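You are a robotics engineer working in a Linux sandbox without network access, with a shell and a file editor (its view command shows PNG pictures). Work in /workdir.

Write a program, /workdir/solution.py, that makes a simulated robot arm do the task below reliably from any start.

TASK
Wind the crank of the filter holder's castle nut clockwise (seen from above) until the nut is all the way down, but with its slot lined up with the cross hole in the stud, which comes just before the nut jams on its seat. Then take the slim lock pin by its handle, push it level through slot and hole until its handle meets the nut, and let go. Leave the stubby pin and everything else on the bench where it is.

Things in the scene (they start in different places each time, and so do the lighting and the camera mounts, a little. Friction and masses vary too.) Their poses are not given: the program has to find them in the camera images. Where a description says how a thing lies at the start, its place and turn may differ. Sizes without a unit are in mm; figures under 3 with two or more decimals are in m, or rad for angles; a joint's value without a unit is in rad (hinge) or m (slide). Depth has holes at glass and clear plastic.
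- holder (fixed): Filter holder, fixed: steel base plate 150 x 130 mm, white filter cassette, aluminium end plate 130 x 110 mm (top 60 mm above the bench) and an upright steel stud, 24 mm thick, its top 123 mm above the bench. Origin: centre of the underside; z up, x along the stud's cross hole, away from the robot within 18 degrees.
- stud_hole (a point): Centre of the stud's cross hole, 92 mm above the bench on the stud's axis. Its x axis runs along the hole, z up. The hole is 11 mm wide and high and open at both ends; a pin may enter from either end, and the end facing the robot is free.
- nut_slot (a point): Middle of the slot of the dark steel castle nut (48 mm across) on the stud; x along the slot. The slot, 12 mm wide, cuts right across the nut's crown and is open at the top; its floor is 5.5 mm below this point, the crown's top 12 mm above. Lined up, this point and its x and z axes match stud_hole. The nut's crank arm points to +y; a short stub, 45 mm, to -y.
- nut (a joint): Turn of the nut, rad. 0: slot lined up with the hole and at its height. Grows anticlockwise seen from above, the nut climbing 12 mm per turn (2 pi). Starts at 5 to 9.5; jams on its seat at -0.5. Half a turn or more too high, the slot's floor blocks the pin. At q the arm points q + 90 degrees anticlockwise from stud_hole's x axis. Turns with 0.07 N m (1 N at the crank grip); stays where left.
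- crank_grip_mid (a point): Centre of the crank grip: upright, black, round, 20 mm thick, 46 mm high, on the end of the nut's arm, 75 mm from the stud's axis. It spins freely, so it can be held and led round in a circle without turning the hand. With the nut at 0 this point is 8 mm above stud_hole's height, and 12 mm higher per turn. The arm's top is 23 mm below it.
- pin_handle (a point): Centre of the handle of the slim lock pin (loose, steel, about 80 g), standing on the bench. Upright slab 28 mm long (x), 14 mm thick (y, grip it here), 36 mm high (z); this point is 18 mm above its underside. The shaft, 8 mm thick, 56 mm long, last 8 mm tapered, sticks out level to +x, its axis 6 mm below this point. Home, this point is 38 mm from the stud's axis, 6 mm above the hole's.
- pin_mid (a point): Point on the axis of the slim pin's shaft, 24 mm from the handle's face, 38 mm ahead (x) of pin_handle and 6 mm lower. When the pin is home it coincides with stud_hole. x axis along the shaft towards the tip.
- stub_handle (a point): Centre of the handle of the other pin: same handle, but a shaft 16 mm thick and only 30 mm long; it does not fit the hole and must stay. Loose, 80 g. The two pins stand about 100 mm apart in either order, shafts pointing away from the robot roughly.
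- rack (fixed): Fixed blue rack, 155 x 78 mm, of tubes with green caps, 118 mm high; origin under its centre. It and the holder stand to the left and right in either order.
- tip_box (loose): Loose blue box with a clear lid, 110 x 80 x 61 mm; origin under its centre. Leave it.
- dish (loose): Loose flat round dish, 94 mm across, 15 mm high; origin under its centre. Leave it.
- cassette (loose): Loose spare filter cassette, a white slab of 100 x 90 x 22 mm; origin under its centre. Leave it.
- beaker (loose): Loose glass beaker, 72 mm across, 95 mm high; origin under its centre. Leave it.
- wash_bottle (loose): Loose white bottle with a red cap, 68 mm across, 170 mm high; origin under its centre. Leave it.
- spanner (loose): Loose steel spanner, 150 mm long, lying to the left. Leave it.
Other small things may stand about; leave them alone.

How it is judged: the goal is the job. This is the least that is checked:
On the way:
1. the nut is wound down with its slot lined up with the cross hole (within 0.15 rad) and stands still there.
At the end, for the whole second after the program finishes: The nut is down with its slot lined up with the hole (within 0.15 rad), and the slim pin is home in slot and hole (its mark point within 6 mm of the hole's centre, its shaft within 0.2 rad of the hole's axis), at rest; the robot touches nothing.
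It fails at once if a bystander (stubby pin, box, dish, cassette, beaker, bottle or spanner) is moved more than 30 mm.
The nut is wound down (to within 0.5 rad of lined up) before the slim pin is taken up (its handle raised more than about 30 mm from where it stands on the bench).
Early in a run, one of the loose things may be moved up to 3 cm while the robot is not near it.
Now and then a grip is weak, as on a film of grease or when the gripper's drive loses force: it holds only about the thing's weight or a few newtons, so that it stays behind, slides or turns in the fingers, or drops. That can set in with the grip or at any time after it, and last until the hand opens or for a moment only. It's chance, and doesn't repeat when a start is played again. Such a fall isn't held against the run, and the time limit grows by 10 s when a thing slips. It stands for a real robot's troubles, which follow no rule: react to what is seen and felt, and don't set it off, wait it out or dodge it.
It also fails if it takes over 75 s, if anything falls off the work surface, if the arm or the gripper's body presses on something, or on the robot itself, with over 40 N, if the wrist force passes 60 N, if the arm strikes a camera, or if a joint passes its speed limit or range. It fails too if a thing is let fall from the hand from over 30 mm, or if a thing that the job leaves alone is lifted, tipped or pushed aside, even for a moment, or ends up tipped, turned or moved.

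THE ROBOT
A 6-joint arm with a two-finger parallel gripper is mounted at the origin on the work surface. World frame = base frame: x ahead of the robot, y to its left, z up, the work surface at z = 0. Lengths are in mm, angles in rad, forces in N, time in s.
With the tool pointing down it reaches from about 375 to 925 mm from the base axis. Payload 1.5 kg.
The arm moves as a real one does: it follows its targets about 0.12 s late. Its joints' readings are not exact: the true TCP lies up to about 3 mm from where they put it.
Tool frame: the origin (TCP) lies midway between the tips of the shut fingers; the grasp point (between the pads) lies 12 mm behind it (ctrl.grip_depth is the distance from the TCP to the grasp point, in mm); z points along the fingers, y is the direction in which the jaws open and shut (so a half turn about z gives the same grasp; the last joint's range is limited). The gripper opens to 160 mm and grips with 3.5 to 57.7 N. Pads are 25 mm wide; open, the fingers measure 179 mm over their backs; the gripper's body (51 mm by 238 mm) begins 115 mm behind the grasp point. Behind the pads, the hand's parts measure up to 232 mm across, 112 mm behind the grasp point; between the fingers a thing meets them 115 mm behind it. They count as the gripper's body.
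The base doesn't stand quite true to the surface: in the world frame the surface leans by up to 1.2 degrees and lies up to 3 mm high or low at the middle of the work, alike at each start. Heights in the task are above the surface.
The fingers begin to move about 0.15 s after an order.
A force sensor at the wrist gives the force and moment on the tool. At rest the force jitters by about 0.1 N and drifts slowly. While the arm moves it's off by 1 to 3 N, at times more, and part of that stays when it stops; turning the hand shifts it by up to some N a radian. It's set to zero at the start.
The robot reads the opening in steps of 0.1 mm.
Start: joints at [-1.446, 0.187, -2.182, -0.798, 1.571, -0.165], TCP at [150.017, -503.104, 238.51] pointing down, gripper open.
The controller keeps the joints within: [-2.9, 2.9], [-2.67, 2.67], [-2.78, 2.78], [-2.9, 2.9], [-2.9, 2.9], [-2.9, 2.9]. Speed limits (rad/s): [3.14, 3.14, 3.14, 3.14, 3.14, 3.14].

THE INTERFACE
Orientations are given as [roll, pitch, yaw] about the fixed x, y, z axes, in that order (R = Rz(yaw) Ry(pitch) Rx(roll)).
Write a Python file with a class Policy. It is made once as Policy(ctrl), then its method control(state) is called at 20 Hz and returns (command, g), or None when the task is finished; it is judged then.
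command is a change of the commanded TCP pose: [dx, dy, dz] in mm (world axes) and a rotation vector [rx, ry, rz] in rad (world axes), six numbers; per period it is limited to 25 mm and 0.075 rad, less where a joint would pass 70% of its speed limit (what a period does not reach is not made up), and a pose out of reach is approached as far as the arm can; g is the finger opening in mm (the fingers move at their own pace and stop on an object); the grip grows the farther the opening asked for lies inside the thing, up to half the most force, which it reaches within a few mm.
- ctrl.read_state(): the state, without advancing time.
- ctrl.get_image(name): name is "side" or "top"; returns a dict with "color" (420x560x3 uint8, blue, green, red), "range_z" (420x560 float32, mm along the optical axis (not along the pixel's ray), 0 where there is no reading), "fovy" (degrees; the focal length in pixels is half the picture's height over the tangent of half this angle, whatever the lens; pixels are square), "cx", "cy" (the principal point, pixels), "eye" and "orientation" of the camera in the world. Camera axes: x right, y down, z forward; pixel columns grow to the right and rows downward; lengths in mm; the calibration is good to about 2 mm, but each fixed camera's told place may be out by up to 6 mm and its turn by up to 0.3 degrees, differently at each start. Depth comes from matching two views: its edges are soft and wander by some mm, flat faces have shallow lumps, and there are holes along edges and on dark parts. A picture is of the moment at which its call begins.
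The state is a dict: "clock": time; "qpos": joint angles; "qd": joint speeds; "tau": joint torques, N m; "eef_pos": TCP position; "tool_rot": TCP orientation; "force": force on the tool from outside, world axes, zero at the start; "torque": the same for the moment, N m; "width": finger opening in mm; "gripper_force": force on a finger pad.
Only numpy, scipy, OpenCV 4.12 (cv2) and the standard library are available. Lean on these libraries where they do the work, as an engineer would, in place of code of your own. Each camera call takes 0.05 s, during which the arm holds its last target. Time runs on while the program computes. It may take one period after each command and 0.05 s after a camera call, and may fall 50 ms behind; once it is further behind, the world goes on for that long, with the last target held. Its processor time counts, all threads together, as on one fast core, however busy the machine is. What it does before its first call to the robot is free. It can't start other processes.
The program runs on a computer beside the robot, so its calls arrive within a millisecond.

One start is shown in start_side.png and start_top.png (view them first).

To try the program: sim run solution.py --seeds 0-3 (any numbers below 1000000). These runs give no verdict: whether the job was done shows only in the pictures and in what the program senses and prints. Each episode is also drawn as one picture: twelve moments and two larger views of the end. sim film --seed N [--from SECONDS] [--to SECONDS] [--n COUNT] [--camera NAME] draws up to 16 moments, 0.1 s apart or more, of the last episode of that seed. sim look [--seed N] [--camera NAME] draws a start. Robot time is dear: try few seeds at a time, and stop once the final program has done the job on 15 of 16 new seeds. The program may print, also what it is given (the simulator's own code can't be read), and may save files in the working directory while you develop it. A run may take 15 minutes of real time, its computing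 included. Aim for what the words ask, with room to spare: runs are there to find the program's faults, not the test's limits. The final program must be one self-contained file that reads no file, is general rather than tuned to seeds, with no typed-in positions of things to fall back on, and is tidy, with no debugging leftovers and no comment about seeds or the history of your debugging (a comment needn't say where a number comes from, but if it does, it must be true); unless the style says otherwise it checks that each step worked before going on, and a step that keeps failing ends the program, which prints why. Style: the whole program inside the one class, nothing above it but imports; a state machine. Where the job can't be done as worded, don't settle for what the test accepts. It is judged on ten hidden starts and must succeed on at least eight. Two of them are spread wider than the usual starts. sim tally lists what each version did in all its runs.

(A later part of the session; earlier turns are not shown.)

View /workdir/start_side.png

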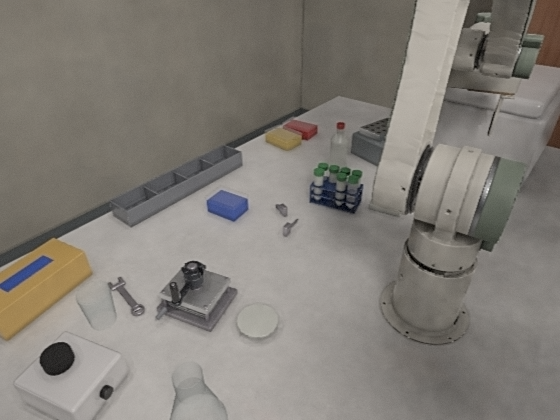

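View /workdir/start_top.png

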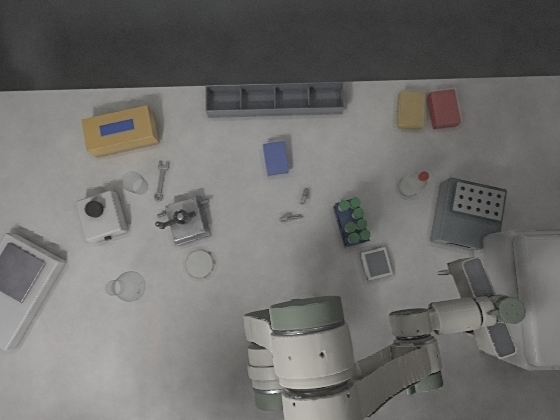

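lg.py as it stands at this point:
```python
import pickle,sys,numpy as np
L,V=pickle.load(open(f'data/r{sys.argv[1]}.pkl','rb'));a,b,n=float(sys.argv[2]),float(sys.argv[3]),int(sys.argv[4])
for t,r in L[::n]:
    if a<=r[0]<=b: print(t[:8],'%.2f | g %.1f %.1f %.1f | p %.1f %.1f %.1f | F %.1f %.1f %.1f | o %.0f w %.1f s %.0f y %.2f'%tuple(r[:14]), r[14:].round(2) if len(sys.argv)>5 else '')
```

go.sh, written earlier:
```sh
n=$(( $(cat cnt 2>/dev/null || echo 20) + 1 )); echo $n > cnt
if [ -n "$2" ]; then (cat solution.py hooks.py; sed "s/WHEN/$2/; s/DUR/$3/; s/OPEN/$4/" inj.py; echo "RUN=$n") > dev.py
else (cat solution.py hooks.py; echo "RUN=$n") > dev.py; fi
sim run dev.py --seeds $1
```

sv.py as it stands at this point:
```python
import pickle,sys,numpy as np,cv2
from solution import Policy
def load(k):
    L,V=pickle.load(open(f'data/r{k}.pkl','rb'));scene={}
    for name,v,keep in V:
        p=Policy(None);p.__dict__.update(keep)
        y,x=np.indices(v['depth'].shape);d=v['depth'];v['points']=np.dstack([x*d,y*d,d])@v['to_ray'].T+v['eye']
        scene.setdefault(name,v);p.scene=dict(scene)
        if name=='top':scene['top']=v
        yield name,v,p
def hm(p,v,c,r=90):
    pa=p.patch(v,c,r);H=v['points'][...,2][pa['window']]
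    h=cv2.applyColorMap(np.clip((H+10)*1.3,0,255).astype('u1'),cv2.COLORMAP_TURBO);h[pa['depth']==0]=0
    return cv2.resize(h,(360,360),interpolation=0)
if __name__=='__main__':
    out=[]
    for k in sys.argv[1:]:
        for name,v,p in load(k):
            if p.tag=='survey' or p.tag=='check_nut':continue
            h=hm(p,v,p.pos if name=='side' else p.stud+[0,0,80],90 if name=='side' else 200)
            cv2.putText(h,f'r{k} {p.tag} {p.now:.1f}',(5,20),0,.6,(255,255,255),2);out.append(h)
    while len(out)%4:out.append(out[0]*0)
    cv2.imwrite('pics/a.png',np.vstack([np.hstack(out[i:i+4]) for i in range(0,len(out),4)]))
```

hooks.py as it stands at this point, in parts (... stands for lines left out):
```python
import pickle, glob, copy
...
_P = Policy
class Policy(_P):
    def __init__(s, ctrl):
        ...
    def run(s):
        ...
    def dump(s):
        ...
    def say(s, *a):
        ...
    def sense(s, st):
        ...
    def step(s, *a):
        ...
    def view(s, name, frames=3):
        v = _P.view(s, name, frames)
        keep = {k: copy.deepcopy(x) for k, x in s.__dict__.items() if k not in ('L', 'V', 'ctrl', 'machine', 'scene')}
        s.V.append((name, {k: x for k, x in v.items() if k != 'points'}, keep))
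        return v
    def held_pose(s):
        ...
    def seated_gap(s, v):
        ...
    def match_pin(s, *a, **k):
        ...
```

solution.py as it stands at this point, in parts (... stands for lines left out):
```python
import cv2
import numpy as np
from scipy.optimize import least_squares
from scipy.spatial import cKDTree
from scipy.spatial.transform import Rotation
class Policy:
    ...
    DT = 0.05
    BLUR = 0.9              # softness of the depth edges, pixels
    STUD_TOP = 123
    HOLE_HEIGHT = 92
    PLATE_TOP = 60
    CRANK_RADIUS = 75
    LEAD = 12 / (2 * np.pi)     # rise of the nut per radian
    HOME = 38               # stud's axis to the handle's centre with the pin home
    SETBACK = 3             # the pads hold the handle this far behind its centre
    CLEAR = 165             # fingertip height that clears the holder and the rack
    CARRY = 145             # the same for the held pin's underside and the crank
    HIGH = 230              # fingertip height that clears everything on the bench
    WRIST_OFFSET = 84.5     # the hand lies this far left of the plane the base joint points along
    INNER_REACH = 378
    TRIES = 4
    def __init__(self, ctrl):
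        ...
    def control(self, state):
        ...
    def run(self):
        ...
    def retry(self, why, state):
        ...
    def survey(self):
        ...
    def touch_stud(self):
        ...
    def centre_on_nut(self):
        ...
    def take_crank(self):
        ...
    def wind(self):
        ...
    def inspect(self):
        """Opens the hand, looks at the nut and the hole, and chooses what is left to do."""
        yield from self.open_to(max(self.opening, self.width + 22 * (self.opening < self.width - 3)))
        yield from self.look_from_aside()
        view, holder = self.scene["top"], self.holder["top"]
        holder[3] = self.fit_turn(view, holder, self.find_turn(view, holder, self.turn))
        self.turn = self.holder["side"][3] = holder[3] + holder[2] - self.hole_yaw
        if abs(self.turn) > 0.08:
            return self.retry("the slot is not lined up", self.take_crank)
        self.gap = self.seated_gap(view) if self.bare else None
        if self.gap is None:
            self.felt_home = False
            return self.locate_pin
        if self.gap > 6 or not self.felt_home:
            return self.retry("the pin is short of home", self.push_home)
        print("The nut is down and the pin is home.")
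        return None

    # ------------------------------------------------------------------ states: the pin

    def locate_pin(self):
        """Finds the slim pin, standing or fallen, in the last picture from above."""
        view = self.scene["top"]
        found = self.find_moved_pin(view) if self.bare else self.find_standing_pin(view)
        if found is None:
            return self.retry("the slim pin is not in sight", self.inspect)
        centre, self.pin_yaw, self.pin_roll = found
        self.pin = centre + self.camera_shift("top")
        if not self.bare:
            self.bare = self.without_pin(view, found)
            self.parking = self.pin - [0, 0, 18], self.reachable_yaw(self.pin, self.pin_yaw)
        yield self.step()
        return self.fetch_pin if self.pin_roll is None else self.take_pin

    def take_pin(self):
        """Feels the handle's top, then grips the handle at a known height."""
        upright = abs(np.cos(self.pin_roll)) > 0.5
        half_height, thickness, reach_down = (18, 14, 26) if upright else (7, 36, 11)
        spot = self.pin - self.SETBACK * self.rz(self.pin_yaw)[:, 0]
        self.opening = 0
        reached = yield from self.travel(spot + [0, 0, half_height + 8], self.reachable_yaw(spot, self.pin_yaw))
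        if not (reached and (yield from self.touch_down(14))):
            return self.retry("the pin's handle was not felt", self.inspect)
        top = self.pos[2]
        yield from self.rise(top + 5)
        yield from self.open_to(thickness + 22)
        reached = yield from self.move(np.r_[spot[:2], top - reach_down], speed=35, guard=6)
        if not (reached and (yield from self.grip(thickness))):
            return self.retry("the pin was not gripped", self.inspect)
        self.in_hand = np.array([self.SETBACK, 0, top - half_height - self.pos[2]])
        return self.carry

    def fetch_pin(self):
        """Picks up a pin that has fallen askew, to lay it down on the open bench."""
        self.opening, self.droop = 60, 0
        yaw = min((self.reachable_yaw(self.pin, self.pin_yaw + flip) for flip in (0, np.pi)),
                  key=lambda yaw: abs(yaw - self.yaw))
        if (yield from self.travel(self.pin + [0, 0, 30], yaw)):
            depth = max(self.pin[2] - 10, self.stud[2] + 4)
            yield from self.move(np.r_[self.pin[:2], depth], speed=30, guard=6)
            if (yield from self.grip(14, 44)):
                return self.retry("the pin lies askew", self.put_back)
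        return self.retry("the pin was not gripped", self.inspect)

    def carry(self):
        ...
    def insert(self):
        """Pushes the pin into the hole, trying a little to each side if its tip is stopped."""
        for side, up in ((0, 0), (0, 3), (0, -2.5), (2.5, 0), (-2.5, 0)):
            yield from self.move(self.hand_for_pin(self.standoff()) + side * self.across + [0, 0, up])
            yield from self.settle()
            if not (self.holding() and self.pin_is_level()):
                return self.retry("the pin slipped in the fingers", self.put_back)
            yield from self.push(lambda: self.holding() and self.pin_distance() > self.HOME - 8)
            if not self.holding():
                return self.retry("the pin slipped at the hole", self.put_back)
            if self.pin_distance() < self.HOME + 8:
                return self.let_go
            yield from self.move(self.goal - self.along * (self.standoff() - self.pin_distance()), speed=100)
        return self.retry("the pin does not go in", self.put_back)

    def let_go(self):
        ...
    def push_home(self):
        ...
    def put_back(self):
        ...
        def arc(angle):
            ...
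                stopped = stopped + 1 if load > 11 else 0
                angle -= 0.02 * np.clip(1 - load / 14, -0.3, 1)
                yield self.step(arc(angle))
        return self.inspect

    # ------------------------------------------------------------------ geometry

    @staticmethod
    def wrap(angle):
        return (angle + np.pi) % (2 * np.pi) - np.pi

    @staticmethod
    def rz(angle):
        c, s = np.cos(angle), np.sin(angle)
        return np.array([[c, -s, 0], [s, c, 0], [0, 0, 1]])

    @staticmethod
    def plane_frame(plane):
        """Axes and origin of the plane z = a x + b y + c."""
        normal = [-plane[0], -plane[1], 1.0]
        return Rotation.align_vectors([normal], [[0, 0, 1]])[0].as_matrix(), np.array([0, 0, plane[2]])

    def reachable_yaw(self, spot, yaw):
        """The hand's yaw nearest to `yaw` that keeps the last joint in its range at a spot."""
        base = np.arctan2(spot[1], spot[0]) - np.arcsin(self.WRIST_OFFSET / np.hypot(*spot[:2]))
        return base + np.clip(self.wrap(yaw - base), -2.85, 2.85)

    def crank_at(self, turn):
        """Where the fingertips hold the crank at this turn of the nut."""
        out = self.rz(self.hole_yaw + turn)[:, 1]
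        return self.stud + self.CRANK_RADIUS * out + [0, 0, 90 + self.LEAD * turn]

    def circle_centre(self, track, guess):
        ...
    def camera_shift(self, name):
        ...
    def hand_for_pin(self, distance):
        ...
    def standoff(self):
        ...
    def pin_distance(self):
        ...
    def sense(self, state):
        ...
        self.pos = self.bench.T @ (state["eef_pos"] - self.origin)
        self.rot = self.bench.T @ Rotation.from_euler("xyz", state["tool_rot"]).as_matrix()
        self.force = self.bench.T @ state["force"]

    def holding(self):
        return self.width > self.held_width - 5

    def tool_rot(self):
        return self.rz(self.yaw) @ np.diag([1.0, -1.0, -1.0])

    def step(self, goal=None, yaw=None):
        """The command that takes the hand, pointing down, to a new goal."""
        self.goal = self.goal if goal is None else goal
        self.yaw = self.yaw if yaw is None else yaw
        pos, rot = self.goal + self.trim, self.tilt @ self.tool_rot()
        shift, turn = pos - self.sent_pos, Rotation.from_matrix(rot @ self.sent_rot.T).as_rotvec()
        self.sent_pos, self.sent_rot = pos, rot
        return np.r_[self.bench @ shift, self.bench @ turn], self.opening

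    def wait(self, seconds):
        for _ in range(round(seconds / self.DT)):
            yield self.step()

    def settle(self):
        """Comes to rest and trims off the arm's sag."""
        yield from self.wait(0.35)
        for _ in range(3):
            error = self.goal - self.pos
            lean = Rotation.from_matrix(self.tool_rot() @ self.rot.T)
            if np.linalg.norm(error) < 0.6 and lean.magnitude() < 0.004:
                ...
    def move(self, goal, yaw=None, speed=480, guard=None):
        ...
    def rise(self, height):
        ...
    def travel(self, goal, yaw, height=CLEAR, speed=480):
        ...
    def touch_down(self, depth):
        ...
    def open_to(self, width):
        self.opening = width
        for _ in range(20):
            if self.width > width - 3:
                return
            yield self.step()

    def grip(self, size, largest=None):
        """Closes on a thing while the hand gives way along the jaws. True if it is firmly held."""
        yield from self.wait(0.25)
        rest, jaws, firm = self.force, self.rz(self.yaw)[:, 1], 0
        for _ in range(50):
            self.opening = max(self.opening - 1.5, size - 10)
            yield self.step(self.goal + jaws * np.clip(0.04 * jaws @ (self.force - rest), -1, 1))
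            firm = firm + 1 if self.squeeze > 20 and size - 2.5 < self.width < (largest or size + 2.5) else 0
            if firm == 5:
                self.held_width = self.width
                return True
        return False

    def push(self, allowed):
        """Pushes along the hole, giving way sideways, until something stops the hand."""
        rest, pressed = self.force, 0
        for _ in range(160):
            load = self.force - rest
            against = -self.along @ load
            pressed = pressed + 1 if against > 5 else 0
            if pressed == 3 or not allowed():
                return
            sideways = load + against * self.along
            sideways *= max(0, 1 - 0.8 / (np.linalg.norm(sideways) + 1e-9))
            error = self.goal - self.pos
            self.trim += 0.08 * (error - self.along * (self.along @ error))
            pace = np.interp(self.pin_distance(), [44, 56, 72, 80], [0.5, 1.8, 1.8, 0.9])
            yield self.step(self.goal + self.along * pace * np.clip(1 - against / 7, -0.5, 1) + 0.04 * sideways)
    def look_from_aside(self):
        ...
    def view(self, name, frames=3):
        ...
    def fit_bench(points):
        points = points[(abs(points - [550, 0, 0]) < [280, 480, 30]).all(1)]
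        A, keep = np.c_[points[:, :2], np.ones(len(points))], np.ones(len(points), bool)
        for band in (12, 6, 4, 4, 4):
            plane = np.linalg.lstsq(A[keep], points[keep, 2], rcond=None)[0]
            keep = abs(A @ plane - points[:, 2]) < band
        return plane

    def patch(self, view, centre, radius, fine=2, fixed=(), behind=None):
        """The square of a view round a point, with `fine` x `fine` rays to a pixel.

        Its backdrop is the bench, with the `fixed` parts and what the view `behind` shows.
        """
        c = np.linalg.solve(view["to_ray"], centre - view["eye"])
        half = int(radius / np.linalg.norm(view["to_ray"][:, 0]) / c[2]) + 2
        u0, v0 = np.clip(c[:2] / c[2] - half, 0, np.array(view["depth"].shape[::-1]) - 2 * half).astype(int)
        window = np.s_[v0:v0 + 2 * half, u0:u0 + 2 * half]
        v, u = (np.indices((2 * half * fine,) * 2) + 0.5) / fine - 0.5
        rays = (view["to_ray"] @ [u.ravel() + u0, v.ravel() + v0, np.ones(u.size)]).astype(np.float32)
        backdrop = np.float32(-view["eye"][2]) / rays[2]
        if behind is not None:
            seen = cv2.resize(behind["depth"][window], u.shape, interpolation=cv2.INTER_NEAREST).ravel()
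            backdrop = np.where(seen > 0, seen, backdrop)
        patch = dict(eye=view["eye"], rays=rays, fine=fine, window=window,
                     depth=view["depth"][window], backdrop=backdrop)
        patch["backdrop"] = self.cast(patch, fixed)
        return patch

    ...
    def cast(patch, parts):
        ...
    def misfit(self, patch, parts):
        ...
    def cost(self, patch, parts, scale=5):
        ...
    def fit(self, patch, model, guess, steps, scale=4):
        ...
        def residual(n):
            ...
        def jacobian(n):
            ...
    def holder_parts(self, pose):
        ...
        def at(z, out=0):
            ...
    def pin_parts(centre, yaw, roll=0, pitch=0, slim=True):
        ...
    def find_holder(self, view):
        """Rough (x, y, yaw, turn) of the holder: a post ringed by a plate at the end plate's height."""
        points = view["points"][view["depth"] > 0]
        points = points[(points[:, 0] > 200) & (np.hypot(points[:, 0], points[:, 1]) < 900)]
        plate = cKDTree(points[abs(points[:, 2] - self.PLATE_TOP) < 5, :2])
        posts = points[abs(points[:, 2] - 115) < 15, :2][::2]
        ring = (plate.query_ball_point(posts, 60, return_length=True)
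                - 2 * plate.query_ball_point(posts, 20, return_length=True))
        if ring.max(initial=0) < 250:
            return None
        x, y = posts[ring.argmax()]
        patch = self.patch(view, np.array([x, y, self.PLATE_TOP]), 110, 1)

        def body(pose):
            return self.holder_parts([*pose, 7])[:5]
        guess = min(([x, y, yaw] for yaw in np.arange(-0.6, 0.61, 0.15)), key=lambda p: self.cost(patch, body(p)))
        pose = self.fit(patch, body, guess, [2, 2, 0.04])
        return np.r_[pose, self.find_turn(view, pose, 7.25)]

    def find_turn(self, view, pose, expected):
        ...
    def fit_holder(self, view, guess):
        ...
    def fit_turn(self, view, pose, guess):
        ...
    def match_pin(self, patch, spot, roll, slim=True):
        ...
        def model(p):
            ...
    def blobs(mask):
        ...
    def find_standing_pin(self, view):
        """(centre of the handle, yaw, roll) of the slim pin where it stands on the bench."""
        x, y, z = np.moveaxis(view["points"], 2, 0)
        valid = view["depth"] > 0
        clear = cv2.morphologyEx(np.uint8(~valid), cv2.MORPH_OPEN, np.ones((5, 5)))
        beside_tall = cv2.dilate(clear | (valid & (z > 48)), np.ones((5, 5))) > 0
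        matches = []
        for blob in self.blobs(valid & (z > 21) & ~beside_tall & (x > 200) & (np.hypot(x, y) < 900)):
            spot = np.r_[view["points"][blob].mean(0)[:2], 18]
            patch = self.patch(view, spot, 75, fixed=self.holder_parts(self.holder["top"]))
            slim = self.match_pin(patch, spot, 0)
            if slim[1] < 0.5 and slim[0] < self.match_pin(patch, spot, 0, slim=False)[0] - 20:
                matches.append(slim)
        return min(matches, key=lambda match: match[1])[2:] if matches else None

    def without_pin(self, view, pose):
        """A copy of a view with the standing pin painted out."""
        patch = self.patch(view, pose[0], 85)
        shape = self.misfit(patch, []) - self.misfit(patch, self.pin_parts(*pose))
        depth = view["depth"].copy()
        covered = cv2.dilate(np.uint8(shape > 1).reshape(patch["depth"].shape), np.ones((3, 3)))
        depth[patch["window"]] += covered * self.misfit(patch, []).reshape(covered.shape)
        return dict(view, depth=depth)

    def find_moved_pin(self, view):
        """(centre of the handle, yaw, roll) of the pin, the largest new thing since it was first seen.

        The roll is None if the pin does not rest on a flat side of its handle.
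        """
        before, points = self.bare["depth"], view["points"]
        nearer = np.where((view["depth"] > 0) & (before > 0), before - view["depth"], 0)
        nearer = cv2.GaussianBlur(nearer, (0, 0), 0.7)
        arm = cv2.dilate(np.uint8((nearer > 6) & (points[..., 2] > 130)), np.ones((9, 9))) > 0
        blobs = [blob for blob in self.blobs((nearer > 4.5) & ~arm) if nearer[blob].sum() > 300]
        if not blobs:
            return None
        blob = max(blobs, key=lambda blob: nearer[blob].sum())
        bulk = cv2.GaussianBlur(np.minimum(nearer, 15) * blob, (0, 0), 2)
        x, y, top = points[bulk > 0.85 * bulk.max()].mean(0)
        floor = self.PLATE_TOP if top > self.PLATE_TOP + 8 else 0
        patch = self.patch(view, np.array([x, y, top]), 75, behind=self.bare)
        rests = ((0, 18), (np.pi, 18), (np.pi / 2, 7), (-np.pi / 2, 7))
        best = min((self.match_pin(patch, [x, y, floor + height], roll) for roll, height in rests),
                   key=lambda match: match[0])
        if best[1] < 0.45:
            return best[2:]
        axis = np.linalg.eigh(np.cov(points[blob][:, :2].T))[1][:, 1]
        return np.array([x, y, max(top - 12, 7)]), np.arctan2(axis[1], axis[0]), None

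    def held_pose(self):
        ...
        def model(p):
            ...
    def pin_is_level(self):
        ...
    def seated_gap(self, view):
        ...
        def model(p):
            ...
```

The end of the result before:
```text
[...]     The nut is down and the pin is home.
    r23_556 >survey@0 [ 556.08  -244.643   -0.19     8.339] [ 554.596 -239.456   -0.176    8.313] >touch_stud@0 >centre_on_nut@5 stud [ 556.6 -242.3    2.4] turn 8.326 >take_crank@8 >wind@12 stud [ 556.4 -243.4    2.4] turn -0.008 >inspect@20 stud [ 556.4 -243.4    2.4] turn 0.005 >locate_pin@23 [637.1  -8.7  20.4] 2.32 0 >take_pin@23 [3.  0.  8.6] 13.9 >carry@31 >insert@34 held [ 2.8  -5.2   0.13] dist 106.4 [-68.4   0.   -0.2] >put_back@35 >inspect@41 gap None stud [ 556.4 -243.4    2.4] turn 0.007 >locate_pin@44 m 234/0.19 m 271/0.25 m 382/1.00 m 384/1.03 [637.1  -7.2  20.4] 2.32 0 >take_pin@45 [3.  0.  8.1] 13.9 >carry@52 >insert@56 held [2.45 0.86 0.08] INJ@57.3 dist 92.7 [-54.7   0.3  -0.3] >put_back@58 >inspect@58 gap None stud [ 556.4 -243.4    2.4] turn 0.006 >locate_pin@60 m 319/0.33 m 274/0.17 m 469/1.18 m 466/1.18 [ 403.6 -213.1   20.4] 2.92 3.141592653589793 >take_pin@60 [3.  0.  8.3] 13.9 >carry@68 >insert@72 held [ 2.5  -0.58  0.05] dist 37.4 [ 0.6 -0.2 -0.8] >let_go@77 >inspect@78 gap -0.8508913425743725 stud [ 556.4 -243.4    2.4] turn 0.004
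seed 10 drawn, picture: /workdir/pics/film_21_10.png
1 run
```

```bash
cd /workdir; sed -i "s/p.tag=='survey' or p.tag=='check_nut'/p.tag=='survey'/" sv.py; python3 sv.py 22_592 23_556; python3 lg.py 23_556 30.5 41 4; python3 lg.py 22_592 40 44 5;python3 lg.py 22_592 59 61 3; sim film --seed 9 --from 34.3 --to 45 --n 12
```

View /workdir/pics/a.png

View /workdir/pics/film_20_9.png

```text
take_pin 30.59 | g 639.1 -10.9 11.7 | p 638.6 -10.6 11.1 | F 0.4 -0.3 0.1 | o 4 w 13.9 s 29 y 2.32 
carry 30.79 | g 639.1 -10.9 19.9 | p 638.6 -10.6 11.1 | F 0.7 -0.3 -0.2 | o 4 w 14.0 s 10 y 2.32 
carry 30.99 | g 639.1 -10.9 68.8 | p 635.7 -10.3 23.7 | F 0.2 0.4 -2.9 | o 4 w 13.9 s 29 y 2.32 
carry 31.19 | g 639.1 -10.9 128.7 | p 636.6 -10.7 81.2 | F 0.7 0.2 -1.8 | o 4 w 13.9 s 29 y 2.32 
carry 31.39 | g 637.2 -10.9 145.0 | p 639.9 -11.3 137.6 | F 0.9 0.6 1.0 | o 4 w 13.9 s 29 y 2.31 
carry 31.59 | g 610.5 -10.4 145.0 | p 633.3 -10.7 145.3 | F 1.9 -0.7 -0.5 | o 4 w 13.9 s 29 y 2.15 
carry 31.79 | g 564.7 -9.7 145.0 | p 599.5 -9.6 143.0 | F 1.4 -0.2 -0.7 | o 4 w 13.9 s 29 y 1.89 
carry 31.99 | g 520.8 -8.9 145.0 | p 553.8 -8.8 143.7 | F 1.2 -0.6 -0.6 | o 4 w 13.9 s 29 y 1.63 
carry 32.19 | g 501.7 -8.6 145.0 | p 513.1 -8.0 143.9 | F -1.2 -1.2 -1.1 | o 4 w 13.9 s 29 y 1.52 
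carry 32.39 | g 501.2 -22.9 145.0 | p 500.0 -9.1 144.3 | F -0.3 0.7 -0.9 | o 4 w 13.9 s 29 y 1.41 
carry 32.59 | g 498.6 -55.7 145.0 | p 500.2 -27.9 144.9 | F 0.9 -0.1 -0.8 | o 4 w 13.9 s 29 y 1.16 
carry 32.79 | g 493.7 -89.6 145.0 | p 497.3 -61.6 144.9 | F 0.9 -0.3 -0.8 | o 4 w 13.9 s 29 y 0.90 
carry 32.99 | g 486.4 -123.1 145.0 | p 491.9 -95.6 144.9 | F 0.2 -1.3 -1.1 | o 4 w 13.9 s 29 y 0.64 
carry 33.19 | g 476.8 -156.1 145.0 | p 484.1 -129.0 144.9 | F 0.0 -0.7 -1.2 | o 4 w 13.9 s 29 y 0.37 
carry 33.39 | g 465.1 -188.3 145.0 | p 474.1 -161.8 144.8 | F 0.2 0.1 -1.0 | o 4 w 13.9 s 29 y 0.11 
carry 33.59 | g 453.0 -215.8 145.0 | p 461.9 -193.9 144.7 | F 0.2 -0.5 -0.7 | o 4 w 13.9 s 29 y -0.12 
carry 33.79 | g 449.2 -223.5 145.0 | p 450.9 -218.3 144.6 | F -0.5 -1.6 -1.2 | o 4 w 13.9 s 29 y -0.18 
carry 33.99 | g 449.2 -223.5 143.1 | p 448.6 -223.0 144.7 | F 0.3 -0.4 -0.6 | o 4 w 13.9 s 29 y -0.18 
carry 34.19 | g 449.2 -223.5 118.4 | p 450.3 -224.3 141.2 | F -0.1 -0.6 1.4 | o 4 w 13.9 s 29 y -0.18 
carry 34.39 | g 449.2 -223.5 93.7 | p 449.1 -223.3 112.1 | F -0.5 -0.6 -0.7 | o 4 w 13.9 s 29 y -0.18 
insert 34.59 | g 449.2 -223.5 91.8 | p 447.3 -222.0 89.8 | F -0.5 -0.6 -2.3 | o 4 w 13.9 s 29 y -0.18 
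insert 34.79 | g 449.2 -223.5 91.8 | p 449.0 -223.2 91.4 | F -0.0 -0.4 -0.8 | o 4 w 13.9 s 29 y -0.18 
insert 34.99 | g 449.2 -223.5 91.8 | p 448.5 -222.9 91.3 | F -0.1 -0.4 -0.5 | o 4 w 13.9 s 29 y -0.18 
put_back 35.19 | g 449.2 -223.5 94.4 | p 448.8 -223.4 91.6 | F -0.1 -0.8 -0.4 | o 4 w 13.9 s 29 y -0.18 
put_back 35.49 | g 449.2 -223.5 130.6 | p 446.2 -221.8 96.0 | F 0.4 -0.2 -3.1 | o 4 w 13.9 s 29 y -0.18 
put_back 35.69 | g 449.2 -223.5 177.2 | p 446.6 -222.2 139.8 | F -0.1 -0.1 -0.9 | o 4 w 13.9 s 29 y -0.18 
put_back 35.89 | g 452.1 -221.5 185.0 | p 449.7 -224.6 183.2 | F 0.1 -0.8 0.8 | o 4 w 13.9 s 29 y -0.15 
put_back 36.09 | g 469.1 -209.2 185.0 | p 452.2 -219.6 183.9 | F -0.4 -0.9 -0.9 | o 4 w 13.9 s 29 y 0.05 
put_back 36.29 | g 491.4 -191.3 185.0 | p 471.0 -205.8 183.2 | F -0.6 -0.5 -0.4 | o 4 w 13.9 s 29 y 0.31 
put_back 36.49 | g 512.9 -171.8 185.0 | p 493.1 -187.5 182.9 | F 0.1 -0.3 -1.5 | o 4 w 13.9 s 29 y 0.57 
put_back 36.69 | g 533.7 -150.6 185.0 | p 514.4 -167.6 182.7 | F 1.0 -1.0 -0.7 | o 4 w 13.9 s 29 y 0.84 
put_back 36.89 | g 553.7 -127.7 185.0 | p 534.9 -146.2 182.4 | F 0.1 -0.3 -1.3 | o 4 w 13.9 s 29 y 1.10 
put_back 37.09 | g 572.6 -103.3 185.0 | p 554.6 -123.2 182.2 | F 1.2 -1.2 -0.5 | o 4 w 13.9 s 29 y 1.36 
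put_back 37.29 | g 590.4 -77.4 185.0 | p 573.2 -98.6 182.0 | F 0.0 -0.5 0.3 | o 4 w 13.9 s 29 y 1.63 
put_back 37.49 | g 607.1 -50.0 185.0 | p 590.7 -72.4 181.7 | F 1.0 -1.1 -0.2 | o 4 w 13.9 s 29 y 1.89 
put_back 37.69 | g 622.4 -21.2 185.0 | p 607.1 -44.9 181.5 | F 1.8 -0.1 -0.9 | o 4 w 13.9 s 29 y 2.15 
put_back 37.89 | g 630.7 -3.7 185.0 | p 621.5 -16.8 181.2 | F 0.9 0.9 -0.7 | o 4 w 13.9 s 29 y 2.31 
put_back 38.09 | g 631.3 -2.4 185.0 | p 627.9 -2.8 181.0 | F 0.7 0.5 -1.2 | o 4 w 13.9 s 29 y 2.32 
put_back 38.29 | g 631.3 -2.4 172.7 | p 629.2 -2.6 182.0 | F 0.1 -0.1 -1.1 | o 4 w 13.9 s 29 y 2.32 
put_back 38.49 | g 631.3 -2.4 139.9 | p 632.5 -3.0 167.4 | F 0.4 0.1 0.0 | o 4 w 13.9 s 29 y 2.32 
put_back 38.69 | g 631.3 -2.4 107.2 | p 630.5 -2.6 132.1 | F 0.9 -0.0 -1.5 | o 4 w 13.9 s 29 y 2.32 
put_back 38.89 | g 631.3 -2.4 74.4 | p 630.8 -2.6 99.4 | F 0.4 0.0 -0.7 | o 4 w 13.9 s 29 y 2.32 
put_back 39.09 | g 631.3 -2.4 53.9 | p 630.7 -2.4 66.6 | F 0.7 0.0 -0.9 | o 4 w 13.9 s 29 y 2.32 
put_back 39.29 | g 631.3 -2.4 53.9 | p 629.5 -2.2 51.6 | F -0.0 -0.2 -2.0 | o 4 w 13.9 s 29 y 2.32 
put_back 39.49 | g 631.3 -2.4 49.9 | p 631.5 -2.3 53.9 | F 0.6 0.2 -0.9 | o 4 w 13.9 s 29 y 2.32 
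put_back 39.69 | g 631.3 -2.4 44.4 | p 631.1 -2.3 48.9 | F 0.4 -0.1 -1.1 | o 4 w 13.9 s 29 y 2.32 
put_back 39.89 | g 631.3 -2.4 38.9 | p 630.4 -2.1 42.5 | F 0.3 -0.4 -1.0 | o 4 w 13.9 s 29 y 2.32 
put_back 40.09 | g 633.0 -4.3 33.9 | p 630.2 -2.1 36.7 | F 0.4 -0.3 -0.9 | o 4 w 13.9 s 29 y 2.32 
put_back 40.29 | g 634.4 -5.8 28.7 | p 632.6 -4.1 32.1 | F 0.9 -0.3 -0.7 | o 4 w 13.9 s 29 y 2.32 
put_back 40.49 | g 635.5 -7.0 23.4 | p 633.9 -5.8 26.9 | F 0.7 -0.2 -0.6 | o 4 w 13.9 s 29 y 2.32 
put_back 40.69 | g 636.3 -7.9 17.9 | p 635.0 -7.0 21.5 | F 0.4 -0.1 -0.2 | o 4 w 13.9 s 29 y 2.32 
put_back 40.89 | g 636.8 -8.4 13.5 | p 635.9 -7.8 16.1 | F -4.6 0.1 10.8 | o 4 w 13.9 s 29 y 2.32 
take_pin 40.08 | g 541.9 167.6 165.0 | p 536.2 173.9 163.2 | F 0.9 -0.5 -0.6 | o 0 w 0.5 s 0 y 0.06 
take_pin 40.33 | g 541.9 167.6 158.7 | p 540.9 167.1 163.2 | F -0.8 -0.0 -0.5 | o 0 w 0.5 s 0 y 0.06 
take_pin 40.58 | g 541.9 167.6 118.7 | p 543.6 168.2 147.4 | F -0.2 0.6 -0.3 | o 0 w 0.5 s 0 y 0.06 
take_pin 40.83 | g 541.9 167.6 76.6 | p 542.3 168.2 103.3 | F -0.4 0.4 -0.4 | o 0 w 0.5 s 0 y 0.06 
take_pin 41.08 | g 541.9 167.6 47.1 | p 542.2 168.4 61.1 | F -0.2 0.3 -0.4 | o 0 w 0.5 s 0 y 0.06 
take_pin 41.33 | g 541.9 167.6 47.1 | p 541.6 168.5 46.3 | F -0.2 0.6 0.2 | o 0 w 0.5 s 0 y 0.06 
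take_pin 41.58 | g 541.9 167.6 47.1 | p 542.3 167.9 47.4 | F -0.3 0.6 -0.3 | o 0 w 0.5 s 0 y 0.06 
take_pin 41.83 | g 541.9 167.6 47.1 | p 541.6 167.0 47.0 | F -0.5 0.5 -0.3 | o 0 w 0.5 s 0 y 0.06 
take_pin 42.08 | g 541.9 167.6 47.1 | p 541.4 167.1 46.7 | F -0.6 0.2 -0.4 | o 0 w 0.5 s 0 y 0.06 
take_pin 42.33 | g 541.9 167.6 47.1 | p 541.3 167.1 46.4 | F -0.7 0.5 -0.1 | o 0 w 0.5 s 0 y 0.06 
take_pin 42.58 | g 541.9 167.6 44.1 | p 541.0 167.4 45.1 | F -0.7 0.3 -0.2 | o 0 w 0.5 s 0 y 0.06 
take_pin 42.83 | g 541.9 167.6 41.1 | p 541.3 167.7 42.2 | F -0.4 0.4 -0.2 | o 0 w 0.5 s 0 y 0.06 
take_pin 43.08 | g 541.9 167.6 38.1 | p 541.5 167.7 39.4 | F -0.3 0.4 -0.2 | o 0 w 0.5 s 0 y 0.06 
take_pin 43.33 | g 541.9 167.6 44.0 | p 541.0 167.6 40.0 | F -1.1 0.6 -1.2 | o 36 w 0.5 s 0 y 0.06 
take_pin 43.58 | g 541.9 167.6 44.0 | p 542.6 162.9 44.0 | F -3.8 -11.3 5.0 | o 36 w 22.4 s 5 y 0.06 
take_pin 43.83 | g 541.9 167.6 37.1 | p 544.2 156.3 44.0 | F -6.8 -21.8 16.8 | o 36 w 35.7 s 11 y 0.06 
take_pin 59.08 | g 330.5 361.1 208.3 | p 4.0 478.8 190.9 | F 0.3 0.5 0.8 | o 0 w 1.0 s 0 y -0.00 
take_pin 59.23 | g 371.1 339.1 201.1 | p 45.7 461.5 183.5 | F 0.3 0.8 0.3 | o 0 w 0.5 s 0 y 0.17 
take_pin 59.38 | g 410.3 312.7 193.9 | p 86.4 439.6 176.1 | F -0.9 0.2 -0.1 | o 0 w 0.5 s 0 y 0.34 
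take_pin 59.52 | g 447.7 281.9 186.7 | p 130.0 424.6 172.3 | F -0.3 1.1 -1.1 | o 0 w 0.5 s 0 y 0.51 
take_pin 59.67 | g 482.8 246.9 179.4 | p 175.8 410.9 167.4 | F -0.1 1.3 -0.5 | o 0 w 0.5 s 0 y 0.68 
take_pin 59.83 | g 515.1 207.8 172.2 | p 217.0 386.7 161.5 | F -0.2 1.8 -0.3 | o 0 w 0.5 s 0 y 0.86 
take_pin 59.98 | g 536.2 177.5 167.1 | p 251.0 358.3 160.7 | F -0.4 17.4 3.6 | o 0 w 0.5 s 7 y 0.98 
take_pin 60.12 | g 544.2 164.9 165.0 | p 274.4 330.6 158.9 | F 3.3 13.2 18.6 | o 0 w 0.5 s 10 y 1.03 
take_pin 60.27 | g 544.2 164.9 165.0 | p 283.9 317.5 157.4 | F 2.9 14.9 20.9 | o 0 w 0.5 s 11 y 1.03 
take_pin 60.42 | g 544.2 164.9 165.0 | p 283.5 316.9 156.8 | F 2.2 16.7 19.8 | o 0 w 0.5 s 11 y 1.03 
take_pin 60.58 | g 544.2 164.9 165.0 | p 283.4 316.9 156.7 | F 2.2 16.3 20.5 | o 0 w 0.5 s 11 y 1.03 
take_pin 60.73 | g 544.2 164.9 165.0 | p 283.5 316.9 156.7 | F 2.2 16.4 20.2 | o 0 w 0.5 s 11 y 1.03 
take_pin 60.88 | g 544.2 164.9 165.0 | p 289.8 315.6 157.3 | F -32.9 37.4 11.7 | o 0 w 0.5 s 22 y 1.03 
picture: /workdir/pics/part_0_9.png
```

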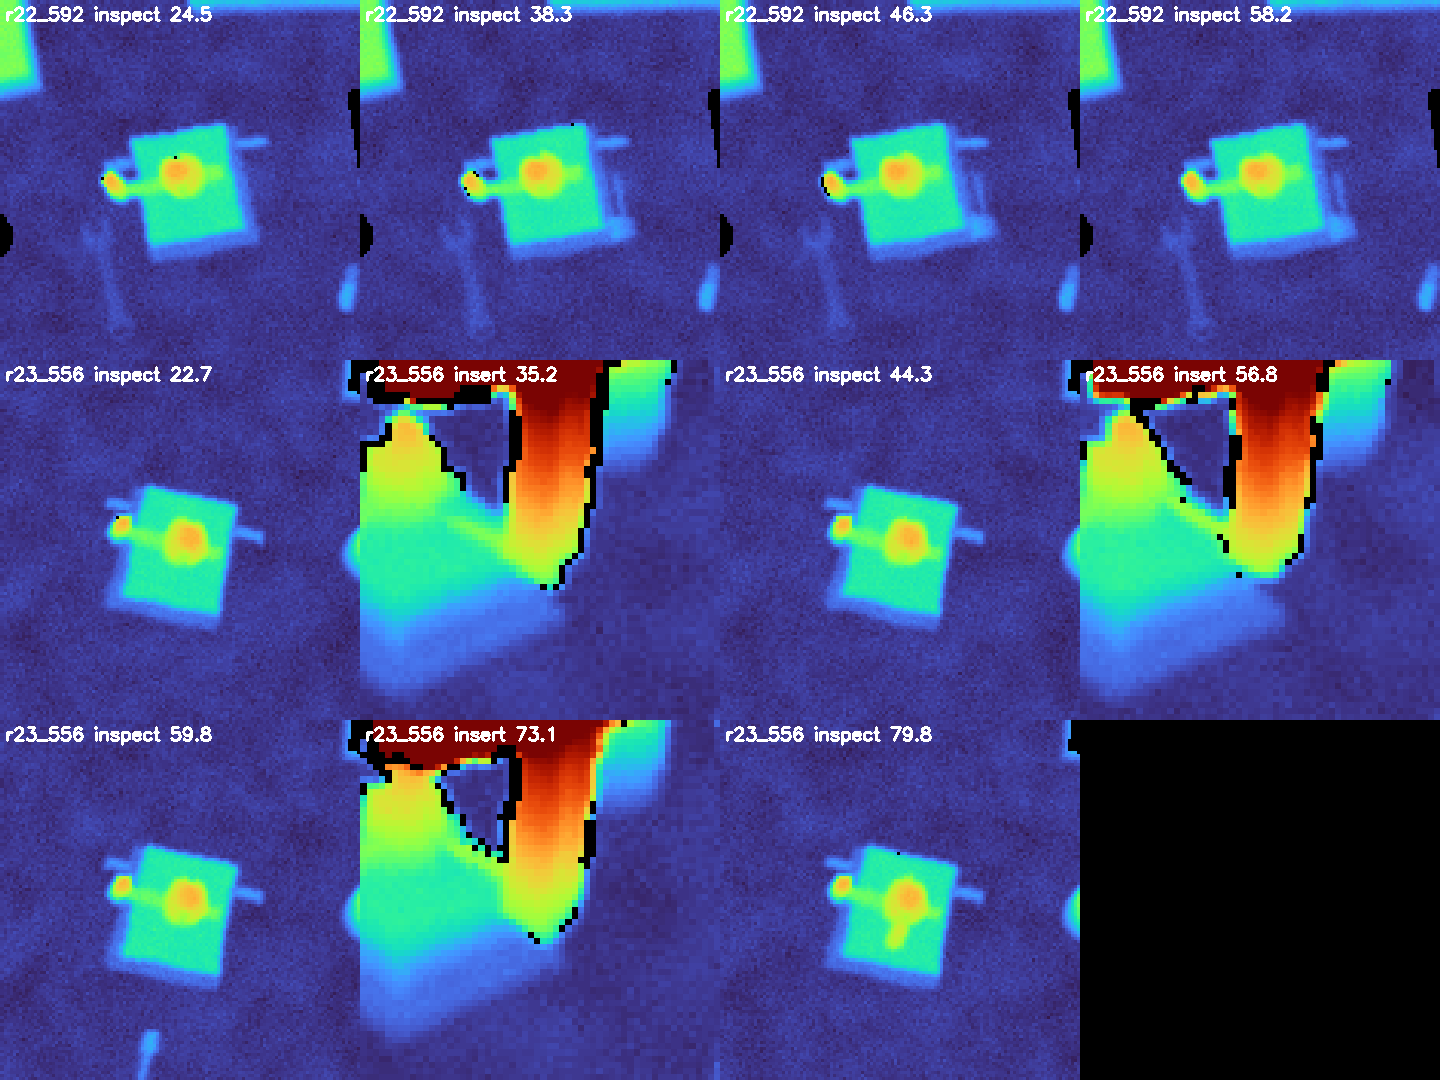

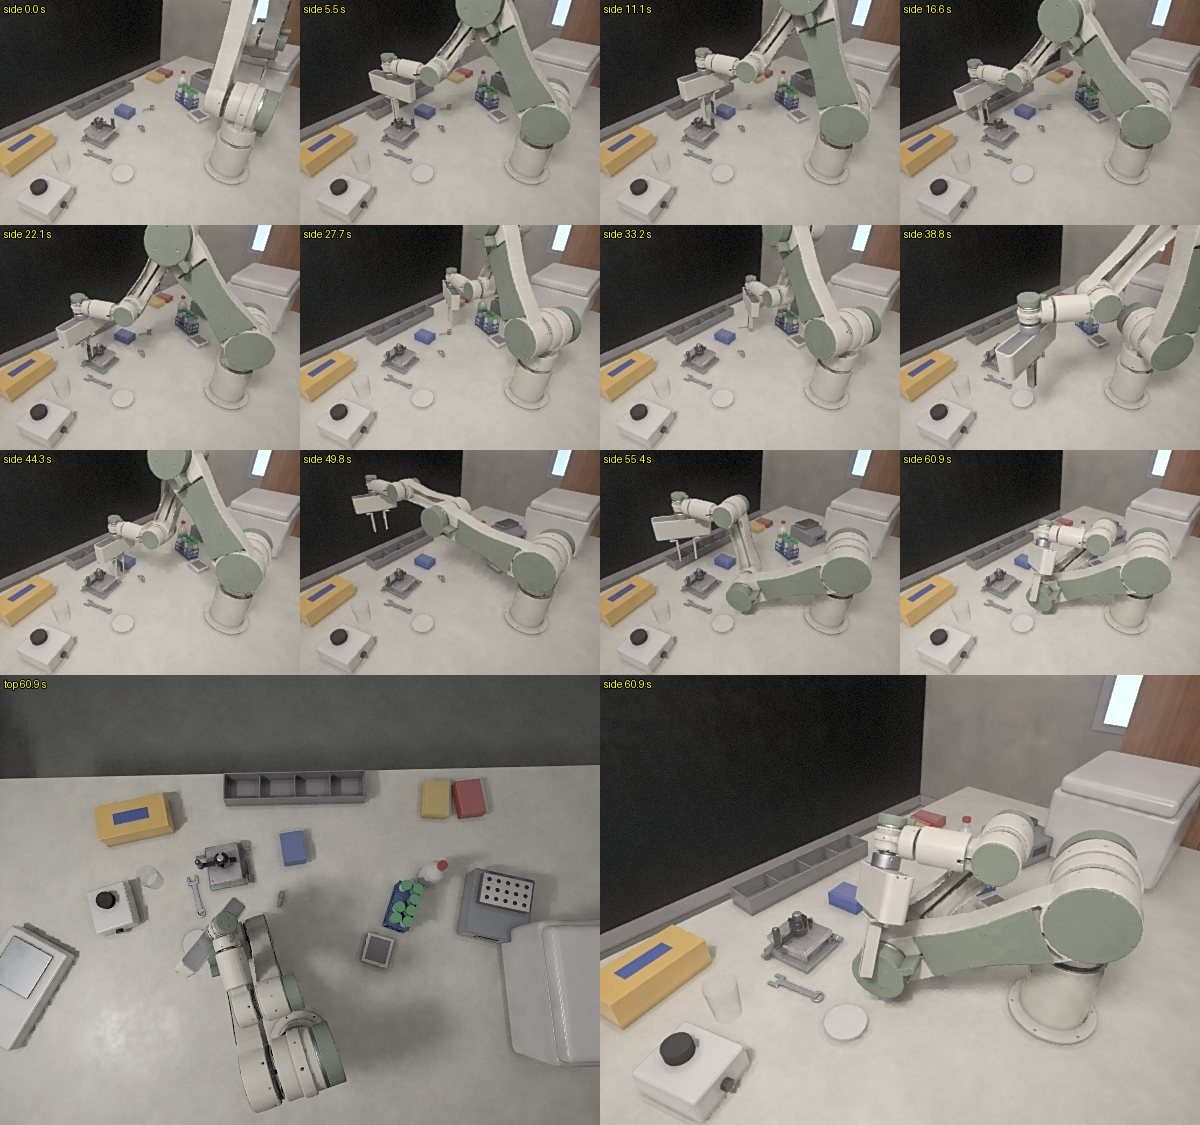

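```bash
cd /workdir; python3 - <<'E'
s=open('solution.py').read()
def rep(a,b):
    global s
    assert s.count(a)==1,a
    s=s.replace(a,b)
def span(a,b,new):
    global s
    i=s.index(a);j=s.index(b,i);s=s[:i]+new+s[j:]
rep('''        yield from self.open_to(max(self.opening, self.width + 22 * (self.opening < self.width - 3)))
''','''        if self.width > self.opening + 2:
            yield from self.open_to(self.width + 20)
''')
span('    def locate_pin(','    def take_pin','''    def locate_pin(self):
        """Finds the slim pin, standing or fallen, in the last picture from above."""
        view, first = self.scene["top"], self.bare is None
        found = self.find_standing_pin(view) if first else self.find_moved_pin(view)
        yield self.step()
        if found is None:
            return self.retry("the slim pin is not in sight", self.inspect)
        centre, self.pin_yaw, self.pin_roll = found
        self.pin = centre + self.camera_shift("top")
        if first:
            self.bare = self.without_pin(view, found)
            self.parking = self.pin - [0, 0, 18], self.reachable_yaw(self.pin, self.pin_yaw)
            return self.take_pin
        half_height, thickness, reach_down = self.handle_section()
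        near = self.surroundings(self.pin[2] + half_height - reach_down + 4) @ self.rz(self.pin_yaw)
        if ((abs(near[:, 0]) < 16) & (abs(near[:, 1]) < thickness / 2 + 22)).sum() > 2:
            return self.retry("there is no room for the fingers beside the pin", self.drag_pin)
        if self.pin_roll is None or np.hypot(*self.pin[:2]) < self.INNER_REACH:
            return self.retry("the pin lies awkwardly", self.fetch_pin)
        return self.take_pin

''')
rep('''        upright = abs(np.cos(self.pin_roll)) > 0.5
        half_height, thickness, reach_down = (18, 14, 26) if upright else (7, 36, 11)
''','''        half_height, thickness, reach_down = self.handle_section()
''')
rep("self.open_to(thickness + 22)","self.open_to(thickness + 20)")
span('    def fetch_pin(','    def carry','''    def drag_pin(self):
        """Presses the shut fingers on the handle and draws it away from what it lies against."""
        away = -self.surroundings(self.pin[2] - 6).mean(0) * [1, 1, 0]
        away /= np.linalg.norm(away)
        top = self.pin[2] + self.handle_section()[0]
        taller = self.surroundings(top + 5) @ self.rz(np.arctan2(away[1], away[0]))
        edge = taller[(abs(taller[:, 1]) < 15) & (taller[:, 0] < 0), 0].max(initial=-50)
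        spot = np.r_[self.pin[:2], top + 15] + away * max(0, edge + 13)
        self.opening = 0
        reached = yield from self.travel(spot, self.nearest_yaw(spot, np.arctan2(away[0], -away[1])))
        if reached and (yield from self.touch_down(top + 8 - self.stud[2])):
            rest = self.force[2] - 3
            for _ in range(30):
                lift = np.clip(0.04 * (self.force[2] - rest - 5), -0.2, 1)
                yield self.step(self.goal + 1.4 * away + [0, 0, lift])
        return self.inspect

    def fetch_pin(self):
        """Picks up a pin that lies askew or close to the base, to lay it on the open bench."""
        half_height, thickness, reach_down = self.handle_section()
        self.opening, self.droop = thickness + 20, 0
        top = self.pin + [0, 0, half_height]
        if (yield from self.travel(top + [0, 0, 15], self.nearest_yaw(top, self.pin_yaw))):
            yield from self.settle()
            yield from self.move(np.r_[top[:2], max(top[2] - reach_down, self.stud[2] + 5)], speed=30, guard=6)
            if (yield from self.grip(14, 46)):
                return self.put_back
        return self.retry("the pin was not gripped", self.inspect)

''')
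rep('''trying a little to each side if its tip is stopped."""
        for side, up in ((0, 0), (0, 3), (0, -2.5), (2.5, 0), (-2.5, 0)):
            yield from self.move(self.hand_for_pin(self.standoff()) + side * self.across + [0, 0, up])
''','''trying a little higher and lower if its tip is stopped."""
        for up in (0, 3.5, -2.5):
            yield from self.move(self.hand_for_pin(self.standoff()) + [0, 0, up])
''')
rep('''    def crank_at(''','''    def nearest_yaw(self, spot, yaw):
        """Of the two turns of the hand that put the jaws across `yaw`, the quicker to reach."""
        options = [self.reachable_yaw(spot, yaw + flip) for flip in (0, np.pi)]
        return min(options, key=lambda option: abs(option - self.yaw) + 20 * abs(np.sin(option - yaw)))

    def handle_section(self):
        """Half height and thickness of the handle as it lies, and how far down it to grip."""
        if self.pin_roll is None:
            return 12, 26, 20
        return (18, 14, 26) if abs(np.cos(self.pin_roll)) > 0.5 else (7, 36, 11)

    def surroundings(self, height):
        """Points of other things that rise above `height` near the pin's handle, relative to it."""
        points = self.bare["points"][self.bare["depth"] > 0] + self.camera_shift("top")
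        points = points[points[:, 2] > min(height, self.stud[2] + 130) + 0] - self.pin
        return points[(np.hypot(points[:, 0], points[:, 1]) < 45) & (points[:, 2] < 150)]

    def crank_at(''')
rep("points[points[:, 2] > min(height, self.stud[2] + 130) + 0]","points[points[:, 2] > max(height, self.stud[2] + 7)]")
rep("self.surroundings(self.pin[2] - 6).mean(0)","self.obstacles.mean(0)")
rep('''        near = self.surroundings(self.pin[2] + half_height - reach_down + 4) @ self.rz(self.pin_yaw)
''','''        self.obstacles = self.surroundings(self.pin[2] + half_height - reach_down + 4)
        near = self.obstacles @ self.rz(self.pin_yaw)
''')
span('    def tool_rot(','    def wait','''    def tool_rot(self):
        """The hand points down, but leans inwards to get closer to the base than it could upright."""
        radius = np.hypot(*self.goal[:2])
        lean = max(0, self.INNER_REACH - radius) / 280 * np.cross([0, 0, 1], self.goal) / radius
        return Rotation.from_rotvec(lean).as_matrix() @ self.rz(self.yaw) @ np.diag([1.0, -1.0, -1.0])

    def step(self, goal=None, yaw=None):
        """The command for this period that takes the hand towards a goal."""
        self.goal = self.goal if goal is None else goal
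        self.yaw = self.yaw if yaw is None else yaw
        shift = self.goal + self.trim - self.sent_pos
        turn = Rotation.from_matrix(self.tilt @ self.tool_rot() @ self.sent_rot.T).as_rotvec()
        shift /= max(1, np.linalg.norm(shift) / 24.9)
        turn /= max(1, np.linalg.norm(turn) / 0.074)
        self.sent_pos, self.sent_rot = self.sent_pos + shift, Rotation.from_rotvec(turn).as_matrix() @ self.sent_rot
        return np.r_[self.bench @ shift, self.bench @ turn], self.opening

''')
span('    def grip(','    def push','''    def grip(self, size, largest=None):
        """Closes on a thing while the hand gives way along the jaws. True if it is firmly held.

        A grip that stays feeble is opened and taken once more.
        """
        yield from self.wait(0.25)
        rest, jaws, wide = self.force, self.rz(self.yaw)[:, 1], self.opening
        for _ in range(2):
            firm = 0
            for _ in range(int((wide - size) / 1.5) + 20):
                self.opening = max(self.opening - 1.5, size - 10)
                yield self.step(self.goal + jaws * np.clip(0.04 * jaws @ (self.force - rest), -1, 1))
                fits = size - 2.5 < self.width < (largest or size + 2.5)
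                firm = firm + 1 if fits and self.squeeze > 20 else 0
                if firm == 5:
                    self.held_width = self.width
                    return True
            yield from self.open_to(wide)
            if not fits:
                break
        return False

''')
rep('''        blobs = [blob for blob in self.blobs((nearer > 4.5) & ~arm) if nearer[blob].sum() > 300]
''','''        blobs = [blob for blob in self.blobs((nearer > 4.5) & ~arm & self.in_reach(view)) if nearer[blob].sum() > 300]
''')
rep('''        x, y, z = np.moveaxis(view["points"], 2, 0)
        valid = view["depth"] > 0
''','''        z, valid = view["points"][..., 2], view["depth"] > 0
''')
rep("self.blobs(valid & (z > 21) & ~beside_tall & (x > 200) & (np.hypot(x, y) < 900))","self.blobs(self.in_reach(view) & (z > 21) & ~beside_tall)")
rep('''        points = view["points"][view["depth"] > 0]
        points = points[(points[:, 0] > 200) & (np.hypot(points[:, 0], points[:, 1]) < 900)]
''','''        points = view["points"][self.in_reach(view)]
''')
rep('''    def patch(''','''    @staticmethod
    def in_reach(view):
        """Mask of the pixels that show something on the bench in front of the arm and within its reach."""
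        x, y, z = np.moveaxis(view["points"], 2, 0)
        return (view["depth"] > 0) & (z > -5) & (x > 200) & (np.hypot(x, y) > 270) & (np.hypot(x, y) < 880)

    def patch(''')
span('    def without_pin','    def find_moved_pin','''    def without_pin(self, view, pose):
        """A copy of a view with the standing pin painted out."""
        patch = self.patch(view, pose[0], 85)
        rise = self.misfit(patch, []).reshape(patch["depth"].shape)
        shape = rise - self.misfit(patch, self.pin_parts(*pose)).reshape(rise.shape)
        covered = cv2.dilate(np.uint8(shape > 1), np.ones((3, 3))) > 0
        depth, points = view["depth"].copy(), view["points"].copy()
        depth[patch["window"]] += covered * rise
        points[patch["window"]][covered, 2] = 0
        return dict(view, depth=depth, points=points)

''')
rep("if best[1] < 0.45:","if best[1] < 0.38:")
open('solution.py','w').write(s)
h=open('hooks.py').read()
h=h.replace("'machine', 'scene')","'machine', 'scene', 'bare')")
open('hooks.py','w').write(h)
E
sh go.sh 9 "s.tag=='carry' and s.pos[2]>130 and s.pos[1]>50" 0.3 20;  sh go.sh 0 "s.tag=='insert' and s.pin_distance()<103" 0.3 20;  sh go.sh 11 "s.tag=='insert' and s.pin_distance()<62" 0.5 20
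```

```text
seed 9: ran (64.33 s, 0.62 s of it while the program computed)
  peaks (forces smoothed over 0.04 s; joint_speed as a share of its limit): {'wrist_N': 21.8, 'joint_speed': 0.43}
  printed:
    36.8 s: the pin slipped in the fingers; trying again.
    39.0 s: there is no room for the fingers beside the pin; trying again.
    47.1 s: there is no room for the fingers beside the pin; trying again.
    55.0 s: there is no room for the fingers beside the pin; trying again.
    Giving up: there is no room for the fingers beside the pin.
    r24_592 >survey@0 [599.416 248.583   0.181   8.171] [592.535 253.555   0.175   8.171] >touch_stud@0 >centre_on_nut@7 stud [591.8 250.3   3.1] turn 8.171 >take_crank@10 >wind@14 stud [592.1 248.5   3.1] turn -0.012 >inspect@23 stud [592.1 248.5   3.1] turn -0.017 >locate_pin@25 [ 571.9 -129.    21.1] 0.96 0 >take_pin@25 [3. 0. 8.] 13.9 >carry@33 INJ@34.7 >insert@36 dist 106.1 [-68.1   0.   -0.1] >put_back@37 >inspect@37 gap None stud [592.1 248.5   3.1] turn -0.011 >locate_pin@39 m 399/0.45 m 428/0.43 m 416/0.90 m 398/0.86 [546.9 160.8  14.7] -2.89 None >drag_pin@39 >inspect@44 gap None stud [592.1 248.5   3.1] turn -0.000 >locate_pin@47 m 405/0.37 m 418/0.39 m 386/0.70 m 361/0.64 [548.4 156.8  13.8] -3.03 None >drag_pin@47 >inspect@52 gap None stud [592.1 248.5   3.1] turn -0.011 >locate_pin@55 m 407/0.38 m 419/0.40 m 384/0.67 m 363/0.63 [548.5 156.7  13.8] -3.01 None >drag_pin@55 >inspect@60 gap None stud [592.1 248.5   3.1] turn -0.012 >locate_pin@63 m 420/0.61 m 426/0.55 m 311/0.38 m 286/0.27 [549.3 158.6  10.1] 0.13 -1.5707963267948966
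seed 9 drawn, picture: /workdir/pics/film_22_9.png
1 run
seed 0: ran (73.7 s, 0.5 s of it while the program computed)
  peaks (forces smoothed over 0.04 s; joint_speed as a share of its limit): {'wrist_N': 19.75, 'joint_speed': 0.69}
  printed:
    34.4 s: the pin slipped at the hole; trying again.
    36.6 s: the pin lies awkwardly; trying again.
    The nut is down and the pin is home.
    r25_437 >survey@0 [ 441.158 -240.559   -0.305    7.476] [ 433.133 -242.311   -0.279    7.399] >touch_stud@0 >centre_on_nut@5 stud [ 437.7 -241.6    1.3] turn 7.438 >take_crank@8 >wind@12 stud [ 437.6 -241.9    1.3] turn -0.005 >inspect@20 stud [ 437.6 -241.9    1.3] turn -0.013 >locate_pin@22 [582.6 -37.7  19.3] 5.30 0 >take_pin@22 [3.  0.  8.3] 13.9 >carry@29 >insert@33 held [ 1.51  1.14 -0.01] INJ@33.8 dist 91.9 [-53.9   0.1  -0. ] >put_back@34 >inspect@34 gap None stud [ 437.6 -241.9    1.3] turn -0.017 >locate_pin@36 m 304/0.33 m 258/0.17 m 471/1.31 m 475/1.33 [ 289.4 -198.6   19.3] 2.90 3.141592653589793 >fetch_pin@37 >put_back@43 >inspect@49 gap None stud [ 437.6 -241.9    1.3] turn -0.018 >locate_pin@52 m 325/0.30 m 290/0.18 m 481/1.14 m 473/1.10 [582.2 -36.2  19.3] 2.16 3.141592653589793 >take_pin@53 [3.  0.  8.1] 13.9 >carry@61 >insert@65 held [2.43 1.45 0.03] dist 38.4 [-0.4 -0.1 -0.5] >let_go@70 >inspect@71 gap 3.2371267191800266 stud [ 437.6 -241.9    1.3] turn -0.022
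seed 0 drawn, picture: /workdir/pics/film_23_0.png
1 run
seed 11: ran (69.11 s, 0.36 s of it while the program computed)
  peaks (forces smoothed over 0.04 s; joint_speed as a share of its limit): {'wrist_N': 33.0, 'joint_speed': 0.54}
  printed:
    33.8 s: the pin slipped in the fingers; trying again.
    61.5 s: the pin is short of home; trying again.
    The nut is down and the pin is home.
    r26_389 >survey@0 [ 382.697 -335.606   -0.266    7.3  ] [ 396.515 -341.225   -0.239    7.261] >touch_stud@0 >centre_on_nut@4 stud [ 388.9 -338.2    0.8] turn 7.280 >take_crank@8 >wind@11 stud [ 389.7 -335.2    0.8] turn 0.009 >inspect@19 stud [ 389.7 -335.2    0.8] turn 0.005 >locate_pin@21 [572.8 -65.1  18.8] 1.31 0 >take_pin@22 [3.  0.  8.6] 13.9 >carry@29 >insert@32 held [-49.48  18.05   0.28] dist 106.3 [-68.3  -0.2  -0.1] >put_back@34 >inspect@40 gap None stud [ 389.7 -335.2    0.8] turn -0.014 >locate_pin@43 m 294/0.15 m 343/0.26 m 434/1.00 m 439/1.02 [577.9 -60.9  18.8] 1.29 0 >take_pin@43 [3.  0.  8.6] 13.9 >carry@50 >insert@53 held [-48.6    7.28   0.1 ] INJ@57.2 dist 36.2 [1.8 0.7 0.7] >let_go@59 >inspect@60 gap 10.109217761080885 stud [ 389.7 -335.2    0.8] turn 0.005 >push_home@61 >inspect@66 gap 0.44638456944096594 stud [ 389.7 -335.2    0.8] turn 0.003
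seed 11 drawn, picture: /workdir/pics/film_24_11.png
1 run
```

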